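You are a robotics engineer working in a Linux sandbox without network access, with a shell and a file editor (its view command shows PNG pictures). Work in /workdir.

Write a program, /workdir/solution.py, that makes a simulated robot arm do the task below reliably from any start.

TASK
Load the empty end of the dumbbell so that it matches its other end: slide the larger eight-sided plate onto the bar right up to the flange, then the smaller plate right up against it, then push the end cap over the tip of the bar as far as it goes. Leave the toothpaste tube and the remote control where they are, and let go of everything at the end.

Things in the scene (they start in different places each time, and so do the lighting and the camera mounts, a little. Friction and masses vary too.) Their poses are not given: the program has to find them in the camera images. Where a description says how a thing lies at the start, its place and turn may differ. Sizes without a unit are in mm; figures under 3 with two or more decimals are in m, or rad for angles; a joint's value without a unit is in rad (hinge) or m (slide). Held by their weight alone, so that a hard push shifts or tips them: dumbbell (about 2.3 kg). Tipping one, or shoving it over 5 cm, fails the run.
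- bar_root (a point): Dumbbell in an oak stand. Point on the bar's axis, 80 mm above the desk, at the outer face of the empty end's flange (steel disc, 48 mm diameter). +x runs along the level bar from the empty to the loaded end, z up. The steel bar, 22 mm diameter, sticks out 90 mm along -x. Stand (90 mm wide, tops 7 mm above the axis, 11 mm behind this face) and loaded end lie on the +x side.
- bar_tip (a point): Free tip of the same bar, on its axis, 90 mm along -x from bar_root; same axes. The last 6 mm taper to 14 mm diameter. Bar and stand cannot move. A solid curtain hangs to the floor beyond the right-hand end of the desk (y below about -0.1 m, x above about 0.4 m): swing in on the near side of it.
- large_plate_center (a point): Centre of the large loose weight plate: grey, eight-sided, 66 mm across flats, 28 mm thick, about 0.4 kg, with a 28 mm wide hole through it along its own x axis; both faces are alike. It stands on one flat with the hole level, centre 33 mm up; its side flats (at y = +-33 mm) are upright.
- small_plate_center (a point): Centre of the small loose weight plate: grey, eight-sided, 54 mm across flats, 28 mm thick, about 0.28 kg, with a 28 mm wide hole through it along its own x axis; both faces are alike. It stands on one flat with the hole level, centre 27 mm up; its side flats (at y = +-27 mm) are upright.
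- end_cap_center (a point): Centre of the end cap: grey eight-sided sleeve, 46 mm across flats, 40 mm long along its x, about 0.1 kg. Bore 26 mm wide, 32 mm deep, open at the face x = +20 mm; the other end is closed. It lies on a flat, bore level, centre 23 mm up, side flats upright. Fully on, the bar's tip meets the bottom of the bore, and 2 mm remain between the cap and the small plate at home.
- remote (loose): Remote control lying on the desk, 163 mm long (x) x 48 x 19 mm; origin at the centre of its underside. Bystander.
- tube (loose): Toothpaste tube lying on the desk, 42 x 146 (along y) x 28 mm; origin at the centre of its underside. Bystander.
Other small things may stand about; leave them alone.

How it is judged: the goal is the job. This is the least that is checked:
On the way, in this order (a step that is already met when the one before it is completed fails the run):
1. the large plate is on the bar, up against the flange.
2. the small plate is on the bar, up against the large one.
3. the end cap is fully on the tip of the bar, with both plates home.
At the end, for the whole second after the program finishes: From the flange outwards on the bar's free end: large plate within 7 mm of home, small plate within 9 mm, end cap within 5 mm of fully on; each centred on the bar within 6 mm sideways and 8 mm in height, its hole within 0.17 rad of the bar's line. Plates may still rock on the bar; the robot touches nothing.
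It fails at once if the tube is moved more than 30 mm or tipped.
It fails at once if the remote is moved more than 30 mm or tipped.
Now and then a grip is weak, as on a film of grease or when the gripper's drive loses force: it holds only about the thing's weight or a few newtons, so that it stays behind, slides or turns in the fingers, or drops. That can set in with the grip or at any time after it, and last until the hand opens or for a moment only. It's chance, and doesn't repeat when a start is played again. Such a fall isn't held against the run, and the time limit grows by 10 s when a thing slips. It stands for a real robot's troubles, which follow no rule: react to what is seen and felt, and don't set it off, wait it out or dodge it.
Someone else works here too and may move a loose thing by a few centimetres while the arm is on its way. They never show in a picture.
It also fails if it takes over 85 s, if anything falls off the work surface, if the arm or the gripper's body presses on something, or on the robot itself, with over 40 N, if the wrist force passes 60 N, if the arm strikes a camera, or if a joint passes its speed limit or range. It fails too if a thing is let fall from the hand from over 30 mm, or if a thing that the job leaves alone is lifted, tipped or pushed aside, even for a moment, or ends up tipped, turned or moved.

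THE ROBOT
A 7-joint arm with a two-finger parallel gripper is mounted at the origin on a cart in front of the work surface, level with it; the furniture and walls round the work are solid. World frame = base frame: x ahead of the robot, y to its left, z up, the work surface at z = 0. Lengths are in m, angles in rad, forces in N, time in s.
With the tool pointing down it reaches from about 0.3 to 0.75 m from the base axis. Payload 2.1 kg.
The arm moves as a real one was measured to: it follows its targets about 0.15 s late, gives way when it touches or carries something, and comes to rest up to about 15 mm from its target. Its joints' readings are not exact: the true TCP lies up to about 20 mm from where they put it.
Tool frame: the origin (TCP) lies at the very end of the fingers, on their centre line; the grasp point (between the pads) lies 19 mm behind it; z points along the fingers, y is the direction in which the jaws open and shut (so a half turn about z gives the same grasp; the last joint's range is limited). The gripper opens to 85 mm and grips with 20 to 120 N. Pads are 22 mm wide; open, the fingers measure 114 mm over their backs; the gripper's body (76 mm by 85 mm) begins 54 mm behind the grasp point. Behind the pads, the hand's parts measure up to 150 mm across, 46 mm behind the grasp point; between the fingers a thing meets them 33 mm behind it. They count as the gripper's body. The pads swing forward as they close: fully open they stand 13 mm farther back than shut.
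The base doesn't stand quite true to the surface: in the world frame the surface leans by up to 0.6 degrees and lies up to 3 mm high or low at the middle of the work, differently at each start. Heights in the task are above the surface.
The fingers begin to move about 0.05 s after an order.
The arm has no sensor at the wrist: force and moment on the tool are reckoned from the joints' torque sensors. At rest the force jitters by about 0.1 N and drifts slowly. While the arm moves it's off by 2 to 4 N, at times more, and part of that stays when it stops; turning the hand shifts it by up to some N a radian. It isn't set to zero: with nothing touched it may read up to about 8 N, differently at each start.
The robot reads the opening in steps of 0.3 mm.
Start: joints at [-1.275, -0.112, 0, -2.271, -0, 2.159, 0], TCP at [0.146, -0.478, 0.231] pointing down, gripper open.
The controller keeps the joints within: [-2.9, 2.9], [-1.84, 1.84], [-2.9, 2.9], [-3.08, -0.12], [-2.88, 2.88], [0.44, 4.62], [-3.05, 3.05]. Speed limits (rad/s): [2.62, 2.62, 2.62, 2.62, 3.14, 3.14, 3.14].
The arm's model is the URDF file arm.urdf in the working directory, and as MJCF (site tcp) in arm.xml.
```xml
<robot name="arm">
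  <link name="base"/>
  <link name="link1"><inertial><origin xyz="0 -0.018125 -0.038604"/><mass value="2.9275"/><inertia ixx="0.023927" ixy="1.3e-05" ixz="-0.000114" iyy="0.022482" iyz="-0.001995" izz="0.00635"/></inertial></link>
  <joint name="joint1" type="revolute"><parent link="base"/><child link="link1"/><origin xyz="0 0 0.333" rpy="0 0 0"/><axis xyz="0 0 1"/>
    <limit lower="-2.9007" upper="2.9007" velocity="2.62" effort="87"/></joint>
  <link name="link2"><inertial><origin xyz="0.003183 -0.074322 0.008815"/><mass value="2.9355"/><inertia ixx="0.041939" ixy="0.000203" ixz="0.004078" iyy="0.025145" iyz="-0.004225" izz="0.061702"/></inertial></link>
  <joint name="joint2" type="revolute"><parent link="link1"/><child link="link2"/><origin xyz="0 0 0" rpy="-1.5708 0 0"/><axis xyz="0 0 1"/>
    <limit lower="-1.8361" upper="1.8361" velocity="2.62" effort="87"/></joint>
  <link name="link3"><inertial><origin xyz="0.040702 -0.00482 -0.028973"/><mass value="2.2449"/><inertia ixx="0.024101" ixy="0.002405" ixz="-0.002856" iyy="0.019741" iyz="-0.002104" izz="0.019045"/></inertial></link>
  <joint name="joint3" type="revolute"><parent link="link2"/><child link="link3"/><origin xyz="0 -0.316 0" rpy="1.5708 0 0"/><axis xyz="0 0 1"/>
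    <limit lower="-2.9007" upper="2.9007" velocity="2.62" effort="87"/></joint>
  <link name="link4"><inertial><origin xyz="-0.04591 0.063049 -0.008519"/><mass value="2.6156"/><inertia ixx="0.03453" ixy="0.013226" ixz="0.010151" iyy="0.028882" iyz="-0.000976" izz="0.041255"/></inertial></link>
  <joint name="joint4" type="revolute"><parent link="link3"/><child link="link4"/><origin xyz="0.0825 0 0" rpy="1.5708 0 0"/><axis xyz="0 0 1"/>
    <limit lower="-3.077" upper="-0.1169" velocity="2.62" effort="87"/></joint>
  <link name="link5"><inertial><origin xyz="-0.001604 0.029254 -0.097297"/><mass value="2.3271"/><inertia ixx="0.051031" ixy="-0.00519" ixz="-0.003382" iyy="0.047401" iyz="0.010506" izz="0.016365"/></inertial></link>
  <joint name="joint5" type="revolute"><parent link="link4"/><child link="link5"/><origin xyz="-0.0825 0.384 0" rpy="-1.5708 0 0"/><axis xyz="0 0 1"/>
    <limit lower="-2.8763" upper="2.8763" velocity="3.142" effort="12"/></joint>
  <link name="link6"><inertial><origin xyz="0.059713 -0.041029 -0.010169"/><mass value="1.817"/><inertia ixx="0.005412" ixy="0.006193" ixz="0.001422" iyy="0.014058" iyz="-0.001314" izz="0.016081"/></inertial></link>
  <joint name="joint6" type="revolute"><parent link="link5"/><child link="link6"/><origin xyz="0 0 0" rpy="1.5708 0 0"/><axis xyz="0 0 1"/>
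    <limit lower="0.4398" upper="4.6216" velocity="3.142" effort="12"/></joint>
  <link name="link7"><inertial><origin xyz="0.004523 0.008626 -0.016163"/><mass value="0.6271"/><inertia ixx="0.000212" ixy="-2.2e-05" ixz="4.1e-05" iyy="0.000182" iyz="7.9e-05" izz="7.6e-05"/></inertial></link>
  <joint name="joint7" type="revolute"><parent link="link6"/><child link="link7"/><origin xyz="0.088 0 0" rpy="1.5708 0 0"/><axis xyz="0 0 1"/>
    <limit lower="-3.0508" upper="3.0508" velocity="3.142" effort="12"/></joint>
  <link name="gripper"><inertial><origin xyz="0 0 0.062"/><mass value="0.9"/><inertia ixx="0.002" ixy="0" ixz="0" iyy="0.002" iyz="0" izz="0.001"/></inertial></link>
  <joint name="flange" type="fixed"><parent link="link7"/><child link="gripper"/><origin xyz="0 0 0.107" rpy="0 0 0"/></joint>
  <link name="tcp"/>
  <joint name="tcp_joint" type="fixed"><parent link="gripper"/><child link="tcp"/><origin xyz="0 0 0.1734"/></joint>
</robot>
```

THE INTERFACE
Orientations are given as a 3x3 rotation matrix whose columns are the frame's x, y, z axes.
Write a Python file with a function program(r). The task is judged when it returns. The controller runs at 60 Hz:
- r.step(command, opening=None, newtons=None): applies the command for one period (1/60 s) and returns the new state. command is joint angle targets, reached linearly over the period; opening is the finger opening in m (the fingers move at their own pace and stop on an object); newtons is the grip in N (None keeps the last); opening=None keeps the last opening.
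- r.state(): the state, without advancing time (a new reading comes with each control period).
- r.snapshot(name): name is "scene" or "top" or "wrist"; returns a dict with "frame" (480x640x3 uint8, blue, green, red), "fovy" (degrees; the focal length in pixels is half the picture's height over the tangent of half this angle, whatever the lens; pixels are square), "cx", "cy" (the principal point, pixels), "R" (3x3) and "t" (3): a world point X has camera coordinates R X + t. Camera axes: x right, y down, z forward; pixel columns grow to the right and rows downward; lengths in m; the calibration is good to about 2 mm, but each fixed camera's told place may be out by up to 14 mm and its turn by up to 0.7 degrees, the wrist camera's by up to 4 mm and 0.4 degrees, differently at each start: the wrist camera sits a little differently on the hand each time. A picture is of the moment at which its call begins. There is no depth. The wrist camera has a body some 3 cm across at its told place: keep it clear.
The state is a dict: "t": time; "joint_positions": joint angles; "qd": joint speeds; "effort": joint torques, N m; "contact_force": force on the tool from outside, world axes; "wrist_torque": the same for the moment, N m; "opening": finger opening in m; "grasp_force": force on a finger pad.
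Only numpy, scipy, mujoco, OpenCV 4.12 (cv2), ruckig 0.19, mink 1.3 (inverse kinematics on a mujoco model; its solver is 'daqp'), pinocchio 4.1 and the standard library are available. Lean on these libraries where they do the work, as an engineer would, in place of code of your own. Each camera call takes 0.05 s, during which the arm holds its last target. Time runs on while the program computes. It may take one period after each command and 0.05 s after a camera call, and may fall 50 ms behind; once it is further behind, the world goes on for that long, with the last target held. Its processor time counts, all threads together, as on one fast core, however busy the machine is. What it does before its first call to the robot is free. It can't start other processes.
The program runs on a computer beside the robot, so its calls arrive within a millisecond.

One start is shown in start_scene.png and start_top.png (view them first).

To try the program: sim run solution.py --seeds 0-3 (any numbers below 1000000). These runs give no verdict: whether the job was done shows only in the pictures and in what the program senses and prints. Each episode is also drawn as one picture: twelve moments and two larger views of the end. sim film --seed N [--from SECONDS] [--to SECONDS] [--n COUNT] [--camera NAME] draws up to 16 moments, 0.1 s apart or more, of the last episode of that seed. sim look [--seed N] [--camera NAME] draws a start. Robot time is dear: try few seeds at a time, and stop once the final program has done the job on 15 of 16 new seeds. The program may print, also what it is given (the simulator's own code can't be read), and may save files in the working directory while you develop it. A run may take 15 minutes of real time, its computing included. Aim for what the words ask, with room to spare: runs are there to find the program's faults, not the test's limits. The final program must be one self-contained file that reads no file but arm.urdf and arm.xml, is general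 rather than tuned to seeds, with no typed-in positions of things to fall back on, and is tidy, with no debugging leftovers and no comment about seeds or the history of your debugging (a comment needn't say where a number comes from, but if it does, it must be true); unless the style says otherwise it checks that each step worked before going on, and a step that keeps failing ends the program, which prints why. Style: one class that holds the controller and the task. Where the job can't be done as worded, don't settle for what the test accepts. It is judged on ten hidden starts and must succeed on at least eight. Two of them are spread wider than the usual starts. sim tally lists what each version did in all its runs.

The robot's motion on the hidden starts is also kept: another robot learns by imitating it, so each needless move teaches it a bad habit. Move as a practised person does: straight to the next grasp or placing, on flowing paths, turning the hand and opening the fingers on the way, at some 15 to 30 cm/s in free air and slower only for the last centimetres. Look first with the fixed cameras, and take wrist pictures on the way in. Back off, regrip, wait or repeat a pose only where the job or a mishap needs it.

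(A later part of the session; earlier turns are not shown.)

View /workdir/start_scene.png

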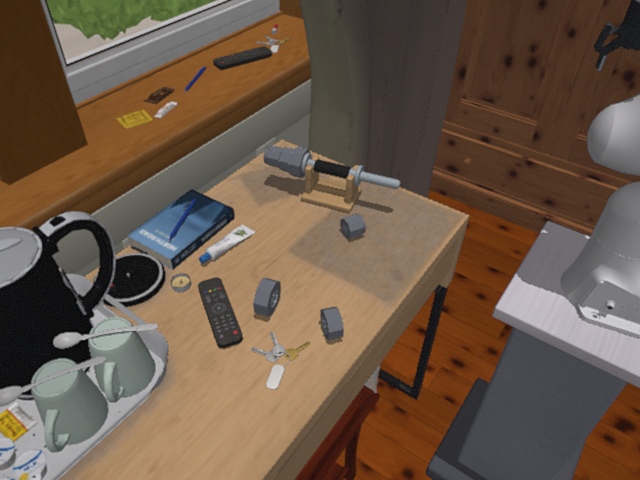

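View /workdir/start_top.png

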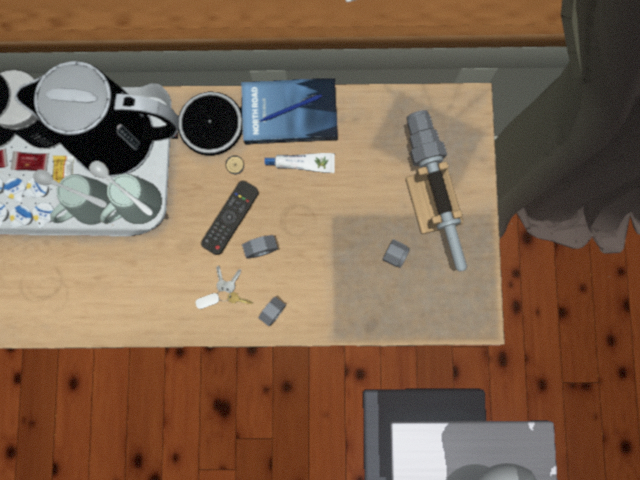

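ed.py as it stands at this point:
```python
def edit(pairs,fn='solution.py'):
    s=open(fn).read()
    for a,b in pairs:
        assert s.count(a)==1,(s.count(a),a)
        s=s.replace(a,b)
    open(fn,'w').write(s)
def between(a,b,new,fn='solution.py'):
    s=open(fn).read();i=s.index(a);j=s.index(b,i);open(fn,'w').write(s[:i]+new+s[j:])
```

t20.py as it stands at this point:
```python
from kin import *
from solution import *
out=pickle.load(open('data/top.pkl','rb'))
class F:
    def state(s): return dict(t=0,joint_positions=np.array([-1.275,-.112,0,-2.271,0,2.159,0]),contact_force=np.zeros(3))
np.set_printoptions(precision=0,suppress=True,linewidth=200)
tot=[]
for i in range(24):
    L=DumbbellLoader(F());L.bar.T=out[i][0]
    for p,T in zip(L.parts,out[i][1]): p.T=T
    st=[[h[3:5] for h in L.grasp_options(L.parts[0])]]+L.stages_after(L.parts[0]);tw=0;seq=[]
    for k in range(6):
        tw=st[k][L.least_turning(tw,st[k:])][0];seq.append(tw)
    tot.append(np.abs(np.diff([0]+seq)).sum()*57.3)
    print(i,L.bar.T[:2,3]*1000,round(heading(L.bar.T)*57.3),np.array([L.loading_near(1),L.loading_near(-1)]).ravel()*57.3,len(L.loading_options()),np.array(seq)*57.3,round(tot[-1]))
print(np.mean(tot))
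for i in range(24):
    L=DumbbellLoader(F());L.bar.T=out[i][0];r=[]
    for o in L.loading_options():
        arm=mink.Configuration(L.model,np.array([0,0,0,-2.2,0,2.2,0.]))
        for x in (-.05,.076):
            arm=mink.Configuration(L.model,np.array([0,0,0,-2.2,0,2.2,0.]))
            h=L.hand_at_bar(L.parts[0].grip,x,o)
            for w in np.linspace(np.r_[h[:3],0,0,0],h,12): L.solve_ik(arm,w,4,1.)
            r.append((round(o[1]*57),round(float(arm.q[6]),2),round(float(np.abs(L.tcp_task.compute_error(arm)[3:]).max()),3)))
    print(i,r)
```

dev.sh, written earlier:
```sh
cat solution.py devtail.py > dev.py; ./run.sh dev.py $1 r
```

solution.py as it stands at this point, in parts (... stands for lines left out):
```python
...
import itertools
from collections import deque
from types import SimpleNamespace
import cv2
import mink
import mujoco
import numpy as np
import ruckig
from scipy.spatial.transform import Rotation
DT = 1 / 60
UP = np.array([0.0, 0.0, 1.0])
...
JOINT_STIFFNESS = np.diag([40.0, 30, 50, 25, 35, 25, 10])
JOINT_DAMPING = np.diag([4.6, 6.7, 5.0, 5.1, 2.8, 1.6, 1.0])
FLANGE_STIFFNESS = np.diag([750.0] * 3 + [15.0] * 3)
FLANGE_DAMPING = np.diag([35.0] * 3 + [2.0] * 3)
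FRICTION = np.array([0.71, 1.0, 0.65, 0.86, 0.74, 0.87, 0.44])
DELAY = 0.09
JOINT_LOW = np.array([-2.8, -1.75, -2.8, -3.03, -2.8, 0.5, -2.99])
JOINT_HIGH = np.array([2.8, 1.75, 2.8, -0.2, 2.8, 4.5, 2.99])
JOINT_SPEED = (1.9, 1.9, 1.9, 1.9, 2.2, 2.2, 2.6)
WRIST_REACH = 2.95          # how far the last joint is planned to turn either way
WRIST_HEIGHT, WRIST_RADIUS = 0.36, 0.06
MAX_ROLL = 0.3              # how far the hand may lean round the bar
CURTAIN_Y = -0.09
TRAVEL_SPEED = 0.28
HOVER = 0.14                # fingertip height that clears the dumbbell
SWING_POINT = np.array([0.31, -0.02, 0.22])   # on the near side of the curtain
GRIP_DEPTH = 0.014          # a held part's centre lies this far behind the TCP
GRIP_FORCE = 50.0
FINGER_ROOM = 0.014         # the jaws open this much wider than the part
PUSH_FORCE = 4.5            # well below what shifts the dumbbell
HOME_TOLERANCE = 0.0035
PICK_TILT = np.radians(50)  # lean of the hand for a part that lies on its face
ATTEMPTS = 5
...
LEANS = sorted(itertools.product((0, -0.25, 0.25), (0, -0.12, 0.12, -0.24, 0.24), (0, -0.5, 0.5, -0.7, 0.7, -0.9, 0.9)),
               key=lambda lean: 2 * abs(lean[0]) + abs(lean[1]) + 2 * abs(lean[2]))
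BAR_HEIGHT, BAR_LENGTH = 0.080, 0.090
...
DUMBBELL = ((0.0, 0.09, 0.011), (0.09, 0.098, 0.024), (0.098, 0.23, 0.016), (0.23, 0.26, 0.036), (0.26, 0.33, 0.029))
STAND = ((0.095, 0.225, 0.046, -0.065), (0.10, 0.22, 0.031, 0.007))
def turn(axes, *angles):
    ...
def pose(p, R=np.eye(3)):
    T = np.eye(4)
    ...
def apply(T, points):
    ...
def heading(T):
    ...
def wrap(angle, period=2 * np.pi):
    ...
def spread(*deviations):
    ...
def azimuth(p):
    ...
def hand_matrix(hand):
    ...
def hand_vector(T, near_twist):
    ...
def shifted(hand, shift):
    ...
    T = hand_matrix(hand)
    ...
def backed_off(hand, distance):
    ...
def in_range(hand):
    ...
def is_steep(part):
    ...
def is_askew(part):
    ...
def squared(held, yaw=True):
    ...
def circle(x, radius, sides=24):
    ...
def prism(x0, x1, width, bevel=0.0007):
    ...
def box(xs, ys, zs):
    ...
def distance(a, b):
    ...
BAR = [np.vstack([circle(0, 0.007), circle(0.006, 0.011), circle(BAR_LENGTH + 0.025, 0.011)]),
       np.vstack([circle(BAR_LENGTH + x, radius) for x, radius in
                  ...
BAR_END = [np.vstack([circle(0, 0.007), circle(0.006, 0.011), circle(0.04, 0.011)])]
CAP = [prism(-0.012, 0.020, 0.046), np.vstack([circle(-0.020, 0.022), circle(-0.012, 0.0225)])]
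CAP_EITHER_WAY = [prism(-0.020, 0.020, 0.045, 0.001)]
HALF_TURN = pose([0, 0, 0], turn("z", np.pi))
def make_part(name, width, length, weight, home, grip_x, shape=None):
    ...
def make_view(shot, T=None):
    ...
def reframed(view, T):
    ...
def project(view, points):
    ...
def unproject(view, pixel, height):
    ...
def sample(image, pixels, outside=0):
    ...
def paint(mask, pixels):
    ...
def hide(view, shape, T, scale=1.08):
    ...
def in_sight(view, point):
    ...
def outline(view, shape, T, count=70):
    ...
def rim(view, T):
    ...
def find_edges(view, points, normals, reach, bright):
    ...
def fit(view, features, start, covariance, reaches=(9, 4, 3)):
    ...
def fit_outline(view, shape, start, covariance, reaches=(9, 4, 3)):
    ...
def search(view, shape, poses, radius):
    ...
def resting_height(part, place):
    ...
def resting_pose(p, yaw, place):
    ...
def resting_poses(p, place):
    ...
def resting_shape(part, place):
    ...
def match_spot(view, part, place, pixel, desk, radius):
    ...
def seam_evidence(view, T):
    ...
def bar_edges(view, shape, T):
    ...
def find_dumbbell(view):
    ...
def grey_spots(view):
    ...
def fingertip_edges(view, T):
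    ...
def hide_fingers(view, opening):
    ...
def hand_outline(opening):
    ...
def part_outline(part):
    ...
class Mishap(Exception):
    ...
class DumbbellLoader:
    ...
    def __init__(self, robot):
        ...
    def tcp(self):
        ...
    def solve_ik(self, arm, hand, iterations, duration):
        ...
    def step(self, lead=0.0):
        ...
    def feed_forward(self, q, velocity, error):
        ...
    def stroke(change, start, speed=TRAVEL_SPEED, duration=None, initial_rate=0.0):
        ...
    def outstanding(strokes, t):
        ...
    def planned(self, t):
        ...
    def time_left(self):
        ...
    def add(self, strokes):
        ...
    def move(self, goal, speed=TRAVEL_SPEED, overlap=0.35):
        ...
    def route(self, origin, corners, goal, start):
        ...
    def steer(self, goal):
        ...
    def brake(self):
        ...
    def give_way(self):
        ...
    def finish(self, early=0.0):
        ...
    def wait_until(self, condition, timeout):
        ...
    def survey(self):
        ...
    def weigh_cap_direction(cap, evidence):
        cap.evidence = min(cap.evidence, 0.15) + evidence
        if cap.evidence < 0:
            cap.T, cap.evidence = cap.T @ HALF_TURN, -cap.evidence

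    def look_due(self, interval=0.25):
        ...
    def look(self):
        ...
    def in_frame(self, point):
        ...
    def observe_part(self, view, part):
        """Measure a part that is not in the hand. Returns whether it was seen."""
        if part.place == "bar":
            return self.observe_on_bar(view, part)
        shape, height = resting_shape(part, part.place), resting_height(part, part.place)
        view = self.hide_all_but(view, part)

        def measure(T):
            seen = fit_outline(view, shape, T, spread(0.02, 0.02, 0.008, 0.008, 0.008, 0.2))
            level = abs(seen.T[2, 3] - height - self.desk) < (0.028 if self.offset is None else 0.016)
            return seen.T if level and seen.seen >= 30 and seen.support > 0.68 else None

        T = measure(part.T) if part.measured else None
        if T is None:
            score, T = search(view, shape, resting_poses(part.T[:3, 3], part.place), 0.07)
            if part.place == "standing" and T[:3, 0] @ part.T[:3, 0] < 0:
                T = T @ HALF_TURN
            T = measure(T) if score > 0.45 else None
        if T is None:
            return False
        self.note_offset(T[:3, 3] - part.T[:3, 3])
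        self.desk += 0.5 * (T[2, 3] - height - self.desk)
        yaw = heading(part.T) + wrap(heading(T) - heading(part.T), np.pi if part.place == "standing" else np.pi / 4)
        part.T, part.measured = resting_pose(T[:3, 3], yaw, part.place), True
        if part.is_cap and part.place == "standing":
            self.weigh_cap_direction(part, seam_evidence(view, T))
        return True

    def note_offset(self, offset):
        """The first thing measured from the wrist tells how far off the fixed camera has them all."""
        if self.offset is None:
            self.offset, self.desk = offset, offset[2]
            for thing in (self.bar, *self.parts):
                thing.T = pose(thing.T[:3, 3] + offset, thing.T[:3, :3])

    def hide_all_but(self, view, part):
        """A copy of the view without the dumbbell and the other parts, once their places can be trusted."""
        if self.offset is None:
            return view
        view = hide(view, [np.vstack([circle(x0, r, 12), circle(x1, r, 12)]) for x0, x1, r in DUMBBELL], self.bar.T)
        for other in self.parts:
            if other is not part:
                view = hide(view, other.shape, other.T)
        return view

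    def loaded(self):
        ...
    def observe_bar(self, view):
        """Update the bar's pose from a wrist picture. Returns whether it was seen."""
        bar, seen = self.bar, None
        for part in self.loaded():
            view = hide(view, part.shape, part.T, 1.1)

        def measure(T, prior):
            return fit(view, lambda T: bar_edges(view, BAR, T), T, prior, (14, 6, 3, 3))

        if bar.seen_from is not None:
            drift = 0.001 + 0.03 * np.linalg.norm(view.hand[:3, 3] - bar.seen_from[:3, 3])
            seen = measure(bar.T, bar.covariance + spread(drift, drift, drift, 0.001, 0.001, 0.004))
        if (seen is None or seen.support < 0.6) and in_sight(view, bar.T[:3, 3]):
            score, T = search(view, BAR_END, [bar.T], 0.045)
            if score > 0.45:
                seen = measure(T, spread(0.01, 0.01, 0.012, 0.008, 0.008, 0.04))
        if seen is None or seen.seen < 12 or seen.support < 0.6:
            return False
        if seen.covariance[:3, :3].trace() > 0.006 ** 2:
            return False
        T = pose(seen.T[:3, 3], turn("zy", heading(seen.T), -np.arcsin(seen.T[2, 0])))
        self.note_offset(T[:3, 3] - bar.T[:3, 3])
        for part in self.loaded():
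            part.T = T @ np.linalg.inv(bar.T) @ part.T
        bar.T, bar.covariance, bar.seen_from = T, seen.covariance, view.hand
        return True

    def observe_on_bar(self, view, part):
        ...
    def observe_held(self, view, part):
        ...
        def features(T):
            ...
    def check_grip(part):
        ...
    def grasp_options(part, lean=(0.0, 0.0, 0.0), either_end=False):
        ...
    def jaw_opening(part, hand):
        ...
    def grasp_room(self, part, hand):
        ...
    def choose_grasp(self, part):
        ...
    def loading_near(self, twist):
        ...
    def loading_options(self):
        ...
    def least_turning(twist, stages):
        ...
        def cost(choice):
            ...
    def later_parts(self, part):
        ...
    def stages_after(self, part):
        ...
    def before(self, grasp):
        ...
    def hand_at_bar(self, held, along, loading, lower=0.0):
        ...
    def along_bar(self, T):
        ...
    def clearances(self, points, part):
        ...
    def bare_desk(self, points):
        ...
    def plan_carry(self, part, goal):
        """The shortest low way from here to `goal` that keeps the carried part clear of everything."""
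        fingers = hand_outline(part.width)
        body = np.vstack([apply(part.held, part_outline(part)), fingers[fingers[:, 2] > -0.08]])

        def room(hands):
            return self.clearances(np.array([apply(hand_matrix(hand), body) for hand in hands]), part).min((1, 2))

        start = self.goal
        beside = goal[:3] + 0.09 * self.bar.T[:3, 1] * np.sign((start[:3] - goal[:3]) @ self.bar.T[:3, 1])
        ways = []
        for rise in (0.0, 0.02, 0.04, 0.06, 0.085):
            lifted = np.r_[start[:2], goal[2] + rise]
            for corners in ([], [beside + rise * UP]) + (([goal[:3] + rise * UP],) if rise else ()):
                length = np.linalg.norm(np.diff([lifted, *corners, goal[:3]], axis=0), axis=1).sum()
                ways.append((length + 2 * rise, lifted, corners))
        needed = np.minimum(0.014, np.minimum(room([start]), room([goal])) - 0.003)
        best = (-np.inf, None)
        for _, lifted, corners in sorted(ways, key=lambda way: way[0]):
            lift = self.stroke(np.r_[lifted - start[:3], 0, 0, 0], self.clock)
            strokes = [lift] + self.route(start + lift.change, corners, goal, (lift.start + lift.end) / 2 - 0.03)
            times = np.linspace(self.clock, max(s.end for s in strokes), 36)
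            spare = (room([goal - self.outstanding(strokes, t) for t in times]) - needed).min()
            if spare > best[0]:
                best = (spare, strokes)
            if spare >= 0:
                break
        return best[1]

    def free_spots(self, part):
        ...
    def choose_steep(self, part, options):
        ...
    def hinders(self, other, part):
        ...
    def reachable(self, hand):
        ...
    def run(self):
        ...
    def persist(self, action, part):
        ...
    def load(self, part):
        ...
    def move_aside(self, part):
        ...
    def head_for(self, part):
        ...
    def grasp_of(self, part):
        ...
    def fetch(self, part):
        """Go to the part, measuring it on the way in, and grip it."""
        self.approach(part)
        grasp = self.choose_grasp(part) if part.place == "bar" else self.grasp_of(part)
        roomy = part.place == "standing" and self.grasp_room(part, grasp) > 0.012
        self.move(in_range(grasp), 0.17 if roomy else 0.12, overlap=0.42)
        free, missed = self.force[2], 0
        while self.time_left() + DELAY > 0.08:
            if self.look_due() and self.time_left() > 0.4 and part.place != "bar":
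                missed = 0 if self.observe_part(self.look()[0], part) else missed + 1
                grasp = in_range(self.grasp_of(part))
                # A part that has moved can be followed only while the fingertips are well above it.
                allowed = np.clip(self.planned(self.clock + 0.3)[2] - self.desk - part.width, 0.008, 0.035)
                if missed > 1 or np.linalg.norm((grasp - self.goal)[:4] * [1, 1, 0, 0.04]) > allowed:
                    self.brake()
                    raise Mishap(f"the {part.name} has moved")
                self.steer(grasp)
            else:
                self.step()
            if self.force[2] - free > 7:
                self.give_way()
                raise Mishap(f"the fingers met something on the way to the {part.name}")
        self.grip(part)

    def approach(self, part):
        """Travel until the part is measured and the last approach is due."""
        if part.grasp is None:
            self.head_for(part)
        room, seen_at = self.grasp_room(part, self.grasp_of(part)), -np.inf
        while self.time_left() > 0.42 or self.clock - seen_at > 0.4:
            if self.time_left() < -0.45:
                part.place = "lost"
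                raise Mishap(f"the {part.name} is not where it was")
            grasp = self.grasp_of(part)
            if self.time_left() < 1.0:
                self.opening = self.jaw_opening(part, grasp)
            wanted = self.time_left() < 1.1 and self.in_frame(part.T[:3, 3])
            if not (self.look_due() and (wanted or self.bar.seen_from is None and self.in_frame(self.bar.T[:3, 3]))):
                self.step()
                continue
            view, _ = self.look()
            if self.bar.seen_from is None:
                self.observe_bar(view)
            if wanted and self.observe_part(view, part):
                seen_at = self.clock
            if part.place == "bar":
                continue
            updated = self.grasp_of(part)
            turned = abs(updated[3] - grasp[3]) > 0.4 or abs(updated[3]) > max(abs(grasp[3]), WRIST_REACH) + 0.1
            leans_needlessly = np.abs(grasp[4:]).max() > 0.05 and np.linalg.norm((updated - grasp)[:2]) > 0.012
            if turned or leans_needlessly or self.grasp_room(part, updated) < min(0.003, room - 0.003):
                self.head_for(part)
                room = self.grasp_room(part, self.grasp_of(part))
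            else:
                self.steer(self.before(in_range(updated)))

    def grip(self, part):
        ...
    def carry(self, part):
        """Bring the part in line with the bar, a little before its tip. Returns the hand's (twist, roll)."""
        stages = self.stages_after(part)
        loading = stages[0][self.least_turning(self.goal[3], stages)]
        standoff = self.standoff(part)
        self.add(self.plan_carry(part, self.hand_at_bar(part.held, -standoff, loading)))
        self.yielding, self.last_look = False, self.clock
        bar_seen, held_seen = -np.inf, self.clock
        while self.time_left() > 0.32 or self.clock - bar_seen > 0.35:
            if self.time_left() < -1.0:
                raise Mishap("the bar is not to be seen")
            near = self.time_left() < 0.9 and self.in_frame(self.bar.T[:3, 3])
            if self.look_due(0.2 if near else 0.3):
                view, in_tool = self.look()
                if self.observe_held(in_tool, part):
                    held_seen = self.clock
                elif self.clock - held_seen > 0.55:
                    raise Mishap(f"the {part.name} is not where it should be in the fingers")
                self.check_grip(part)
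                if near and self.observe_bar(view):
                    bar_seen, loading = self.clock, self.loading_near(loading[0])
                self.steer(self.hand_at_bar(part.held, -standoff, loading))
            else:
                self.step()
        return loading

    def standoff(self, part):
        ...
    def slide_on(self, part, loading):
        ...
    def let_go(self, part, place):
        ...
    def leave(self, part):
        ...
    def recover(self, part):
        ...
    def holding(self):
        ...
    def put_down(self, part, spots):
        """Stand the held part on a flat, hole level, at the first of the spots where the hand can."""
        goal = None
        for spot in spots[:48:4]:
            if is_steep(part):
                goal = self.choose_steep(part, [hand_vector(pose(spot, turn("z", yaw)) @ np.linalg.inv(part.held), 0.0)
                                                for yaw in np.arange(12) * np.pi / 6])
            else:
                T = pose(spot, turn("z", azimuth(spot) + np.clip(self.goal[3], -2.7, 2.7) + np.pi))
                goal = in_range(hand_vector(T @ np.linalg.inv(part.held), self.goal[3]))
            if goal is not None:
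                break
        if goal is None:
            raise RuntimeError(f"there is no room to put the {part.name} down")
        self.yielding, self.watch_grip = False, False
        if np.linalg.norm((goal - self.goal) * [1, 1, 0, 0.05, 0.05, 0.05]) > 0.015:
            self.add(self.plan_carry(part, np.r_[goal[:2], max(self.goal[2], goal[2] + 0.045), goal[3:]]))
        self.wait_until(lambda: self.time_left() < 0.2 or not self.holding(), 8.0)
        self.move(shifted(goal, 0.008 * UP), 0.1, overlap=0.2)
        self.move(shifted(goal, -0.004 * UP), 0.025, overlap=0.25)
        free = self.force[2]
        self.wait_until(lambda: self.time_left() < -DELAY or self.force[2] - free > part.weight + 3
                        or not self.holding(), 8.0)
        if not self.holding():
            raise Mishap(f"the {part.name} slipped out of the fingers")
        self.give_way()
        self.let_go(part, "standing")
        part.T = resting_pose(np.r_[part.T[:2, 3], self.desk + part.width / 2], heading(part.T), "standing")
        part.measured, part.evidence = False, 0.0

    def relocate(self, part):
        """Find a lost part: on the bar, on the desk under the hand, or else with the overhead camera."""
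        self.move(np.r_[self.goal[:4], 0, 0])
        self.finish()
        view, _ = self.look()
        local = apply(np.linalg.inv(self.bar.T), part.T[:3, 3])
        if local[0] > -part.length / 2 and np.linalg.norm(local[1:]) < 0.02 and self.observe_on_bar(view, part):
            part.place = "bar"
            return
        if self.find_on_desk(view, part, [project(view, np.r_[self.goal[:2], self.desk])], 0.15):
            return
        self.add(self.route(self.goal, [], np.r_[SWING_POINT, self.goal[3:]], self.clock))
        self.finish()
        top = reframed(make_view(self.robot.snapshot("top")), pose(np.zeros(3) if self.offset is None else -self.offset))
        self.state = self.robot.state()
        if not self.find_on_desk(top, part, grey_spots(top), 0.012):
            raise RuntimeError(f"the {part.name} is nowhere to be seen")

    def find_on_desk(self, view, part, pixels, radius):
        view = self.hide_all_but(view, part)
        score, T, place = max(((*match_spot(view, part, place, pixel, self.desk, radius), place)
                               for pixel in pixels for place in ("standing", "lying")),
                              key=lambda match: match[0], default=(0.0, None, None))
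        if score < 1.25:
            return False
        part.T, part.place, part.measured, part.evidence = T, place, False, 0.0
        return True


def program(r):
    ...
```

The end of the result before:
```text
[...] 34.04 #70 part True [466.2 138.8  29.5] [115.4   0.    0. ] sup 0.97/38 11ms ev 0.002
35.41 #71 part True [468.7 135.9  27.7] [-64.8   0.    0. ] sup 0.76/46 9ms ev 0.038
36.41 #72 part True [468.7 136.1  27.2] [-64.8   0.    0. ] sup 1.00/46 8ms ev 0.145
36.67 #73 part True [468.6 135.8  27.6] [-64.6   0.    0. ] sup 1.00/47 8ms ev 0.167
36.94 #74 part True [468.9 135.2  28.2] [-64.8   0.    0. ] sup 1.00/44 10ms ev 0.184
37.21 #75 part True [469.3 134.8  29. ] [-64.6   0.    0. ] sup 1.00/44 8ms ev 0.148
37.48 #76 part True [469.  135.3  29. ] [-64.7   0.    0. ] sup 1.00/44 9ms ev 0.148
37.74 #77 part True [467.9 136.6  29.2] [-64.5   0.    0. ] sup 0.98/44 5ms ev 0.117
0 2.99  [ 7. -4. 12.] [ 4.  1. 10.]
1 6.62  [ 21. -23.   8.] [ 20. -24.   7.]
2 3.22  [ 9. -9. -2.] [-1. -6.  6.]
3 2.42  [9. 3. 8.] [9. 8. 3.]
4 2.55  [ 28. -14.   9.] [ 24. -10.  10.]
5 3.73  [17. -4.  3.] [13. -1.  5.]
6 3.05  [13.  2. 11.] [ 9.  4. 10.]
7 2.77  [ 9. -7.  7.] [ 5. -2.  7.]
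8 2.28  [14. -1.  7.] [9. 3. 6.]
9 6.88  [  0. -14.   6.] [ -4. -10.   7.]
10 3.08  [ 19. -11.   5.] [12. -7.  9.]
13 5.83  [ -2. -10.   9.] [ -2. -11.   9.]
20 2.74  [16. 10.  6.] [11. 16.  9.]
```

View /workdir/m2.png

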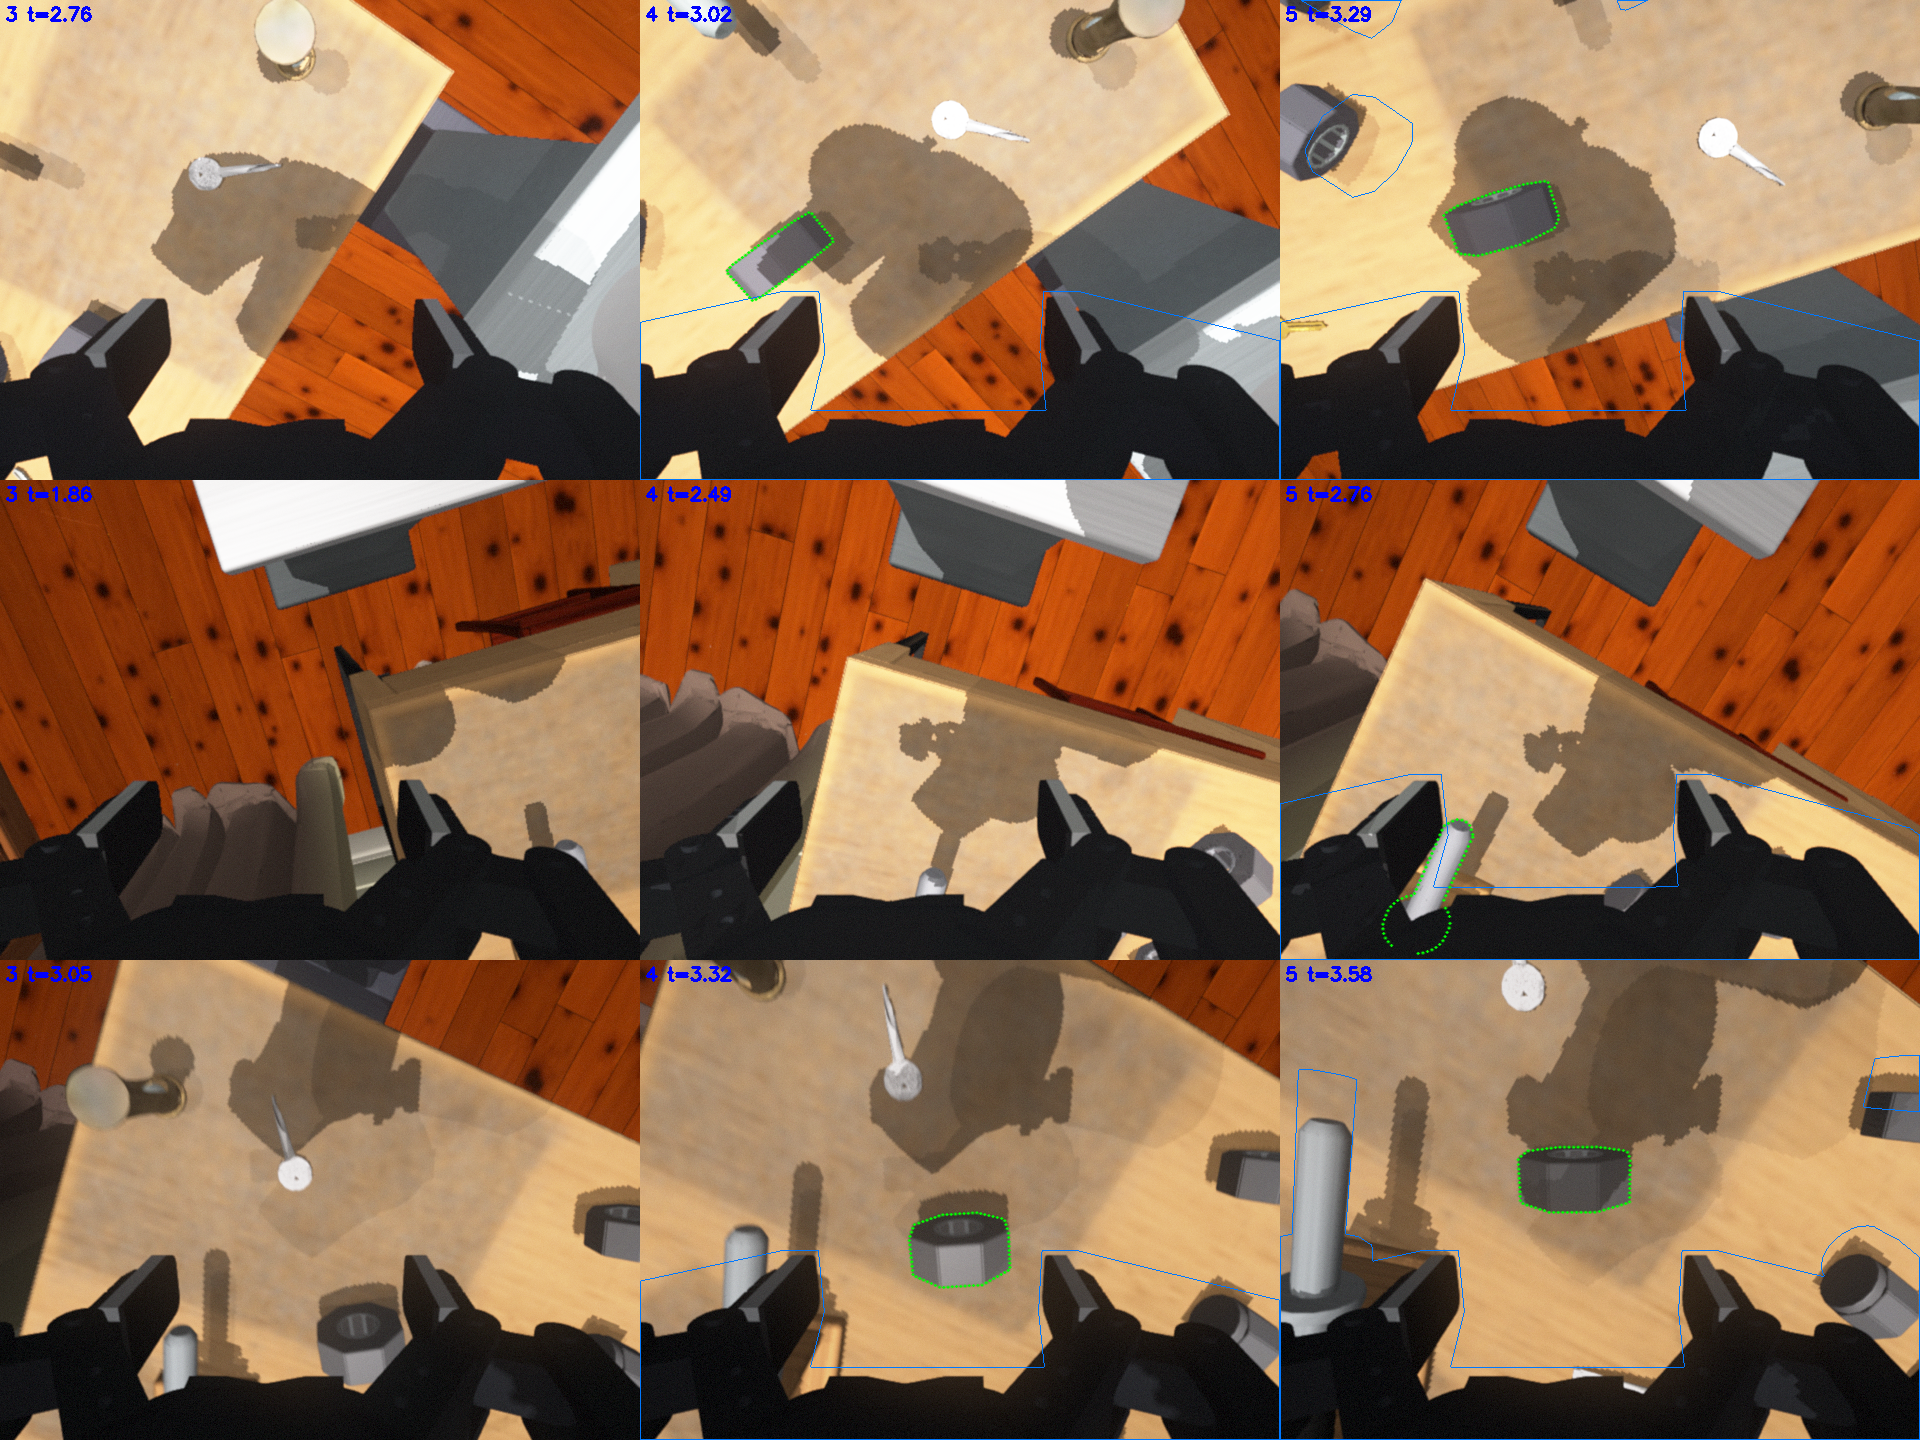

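```bash
cd /workdir && python - <<'E'
from ed import *
between("    def note_offset(","    def hide_all_but",'''    def note_offset(self, shift):
        """Correct all that only the fixed camera has seen by the error found in one thing's place.

        The first part seen from the wrist gives a stopgap, since someone may have moved it; the bar settles it.
        """
        if self.offset is None:
            self.offset, self.desk = np.zeros(3), shift[2]
        self.offset += shift
        for thing in [self.bar] + [part for part in self.parts if not part.measured]:
            thing.T = pose(thing.T[:3, 3] + shift, thing.T[:3, :3])

''')
edit([("""        self.note_offset(T[:3, 3] - part.T[:3, 3])
""","""        if self.offset is None:
            self.note_offset(T[:3, 3] - part.T[:3, 3])
"""),
("""        self.note_offset(T[:3, 3] - bar.T[:3, 3])
""","""        if bar.seen_from is None:
            self.note_offset(T[:3, 3] - bar.T[:3, 3])
"""),
("""        if (seen is None or seen.support < 0.6) and in_sight(view, bar.T[:3, 3]):
            score, T = search(view, BAR_END, [bar.T], 0.045)
""","""        if (seen is None or seen.support < 0.6) and in_sight(view, bar.T[:3, 3] + 0.01 * bar.T[:3, 0]):
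            score, T = search(view, BAR_END, [bar.T], 0.06 if bar.seen_from is None else 0.045)
"""),
("""                missed = 0 if self.observe_part(self.look()[0], part) else missed + 1
""","""                view, _ = self.look()
                if self.bar.seen_from is None:
                    self.observe_bar(view)
                missed = 0 if self.observe_part(view, part) else missed + 1
"""),
("""        needed = np.minimum(0.014, np.minimum(room([start]), room([goal])) - 0.003)
""","""        berth = 0.03 if self.bar.seen_from is None else 0.014
        needed = np.minimum(berth, np.minimum(room([start]), room([goal])) - 0.003)
"""),
("""            near = self.time_left() < 0.9 and self.in_frame(self.bar.T[:3, 3])
""","""            near = (self.time_left() < 0.9 or self.bar.seen_from is None) and self.in_frame(self.bar.T[:3, 3])
"""),
("""        part.measured, part.evidence = False, 0.0

""","""        part.measured, part.evidence = False, 0.0 if is_steep(part) else 0.08

"""),
("""        part.T, part.place, part.measured, part.evidence = T, place, False, 0.0
""","""        part.T, part.place, part.measured, part.evidence = T, place, False, 0.0
        if part.is_cap and place == "standing":
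            self.weigh_cap_direction(part, seam_evidence(view, T))
"""),
("""        if cap.evidence < 0:
""","""        if cap.evidence < -0.01:
"""),
])
E
python t20.py >/dev/null; bash dev.sh 5,6,7 | grep -v drawn; for s in 5 6 7; do python show.py $s e | grep "== \(slide\|grip\|put\)"; done; python show.py 5 p
```

View /workdir/m.png

```text
seed 5: ran (39.52 s, 0.77 s of it while the program computed)
  peaks (forces smoothed over 0.04 s; joint_speed as a share of its limit): {'wrist_N': 10.63, 'joint_speed': 0.73}
  printed:
    30.1 s: the grip on the end cap has gone slack
    DONE 38.1 [' 0.3', ' 0.2', ' 0.9']
seed 6: ran (24.82 s, 0.38 s of it while the program computed)
  peaks (forces smoothed over 0.04 s; joint_speed as a share of its limit): {'wrist_N': 11.95, 'joint_speed': 0.41}
  printed:
    DONE 23.3 [' 0.0', ' 0.1', ' 1.2']
seed 7: ran (27.5 s, 0.35 s of it while the program computed)
  peaks (forces smoothed over 0.04 s; joint_speed as a share of its limit): {'wrist_N': 8.52, 'joint_speed': 0.64}
  printed:
    DONE 26.1 [' 0.4', ' 0.8', ' 1.0']
3 run
5.20 == grip large plate goal [447.6 380.   22.4] [10.8  0.   0. ]
7.50 == slide_on large plate goal [380.6 137.1  67.3] [166.6   0.7  -1.4]
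14.88 == grip small plate goal [458.6 181.7  19.7] [ 60.9  -0.  -51.6]
16.15 == put_down small plate goal [466.2 239.9  66.3] [ 55.3  -0.  -51.6]
22.92 == grip small plate goal [467.1 258.2  16.8] [61.7  0.   0. ]
24.75 == slide_on small plate goal [382.6 136.9  69.6] [167.    0.8  -0.6]
29.53 == grip end cap goal [540.9 420.5  15.9] [98.6 -0.   0. ]
33.28 == grip end cap goal [552.9 410.4  15.5] [100.   0.   0.]
35.43 == slide_on end cap goal [378.3 136.3  70.4] [167.    0.8  -0.5]
4.74 == grip large plate goal [386.  350.6  28. ] [-107.2    0.     0. ]
6.67 == slide_on large plate goal [394.  121.2  75.3] [-188.7  -11.     0.3]
11.54 == grip small plate goal [580.1 285.6  21.4] [-129.5   -0.     0. ]
13.61 == slide_on small plate goal [393.8 121.3  75.2] [-188.5  -11.     0.1]
18.46 == grip end cap goal [405.9 186.4  17.7] [-114.1    6.9    0. ]
20.64 == slide_on end cap goal [389.1 121.2  76.2] [-188.6  -11.    -1.2]
4.88 == grip large plate goal [622.6 243.6  26. ] [-61.1  -0.    0. ]
6.92 == slide_on large plate goal [438.2  34.1  71.6] [-179.9   -7.3   -1.4]
12.43 == grip small plate goal [554.8 408.9  23. ] [-142.   -0.    0.]
14.74 == slide_on small plate goal [441.3  33.5  74.3] [-179.1   -7.1    0.6]
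21.11 == grip end cap goal [357.3 382.5  14. ] [49.7 -0.   0. ]
23.36 == slide_on end cap goal [438.   32.9  69.5] [181.    8.   -2.4]
late steps [(np.float64(9.77), np.float64(0.183))]
```

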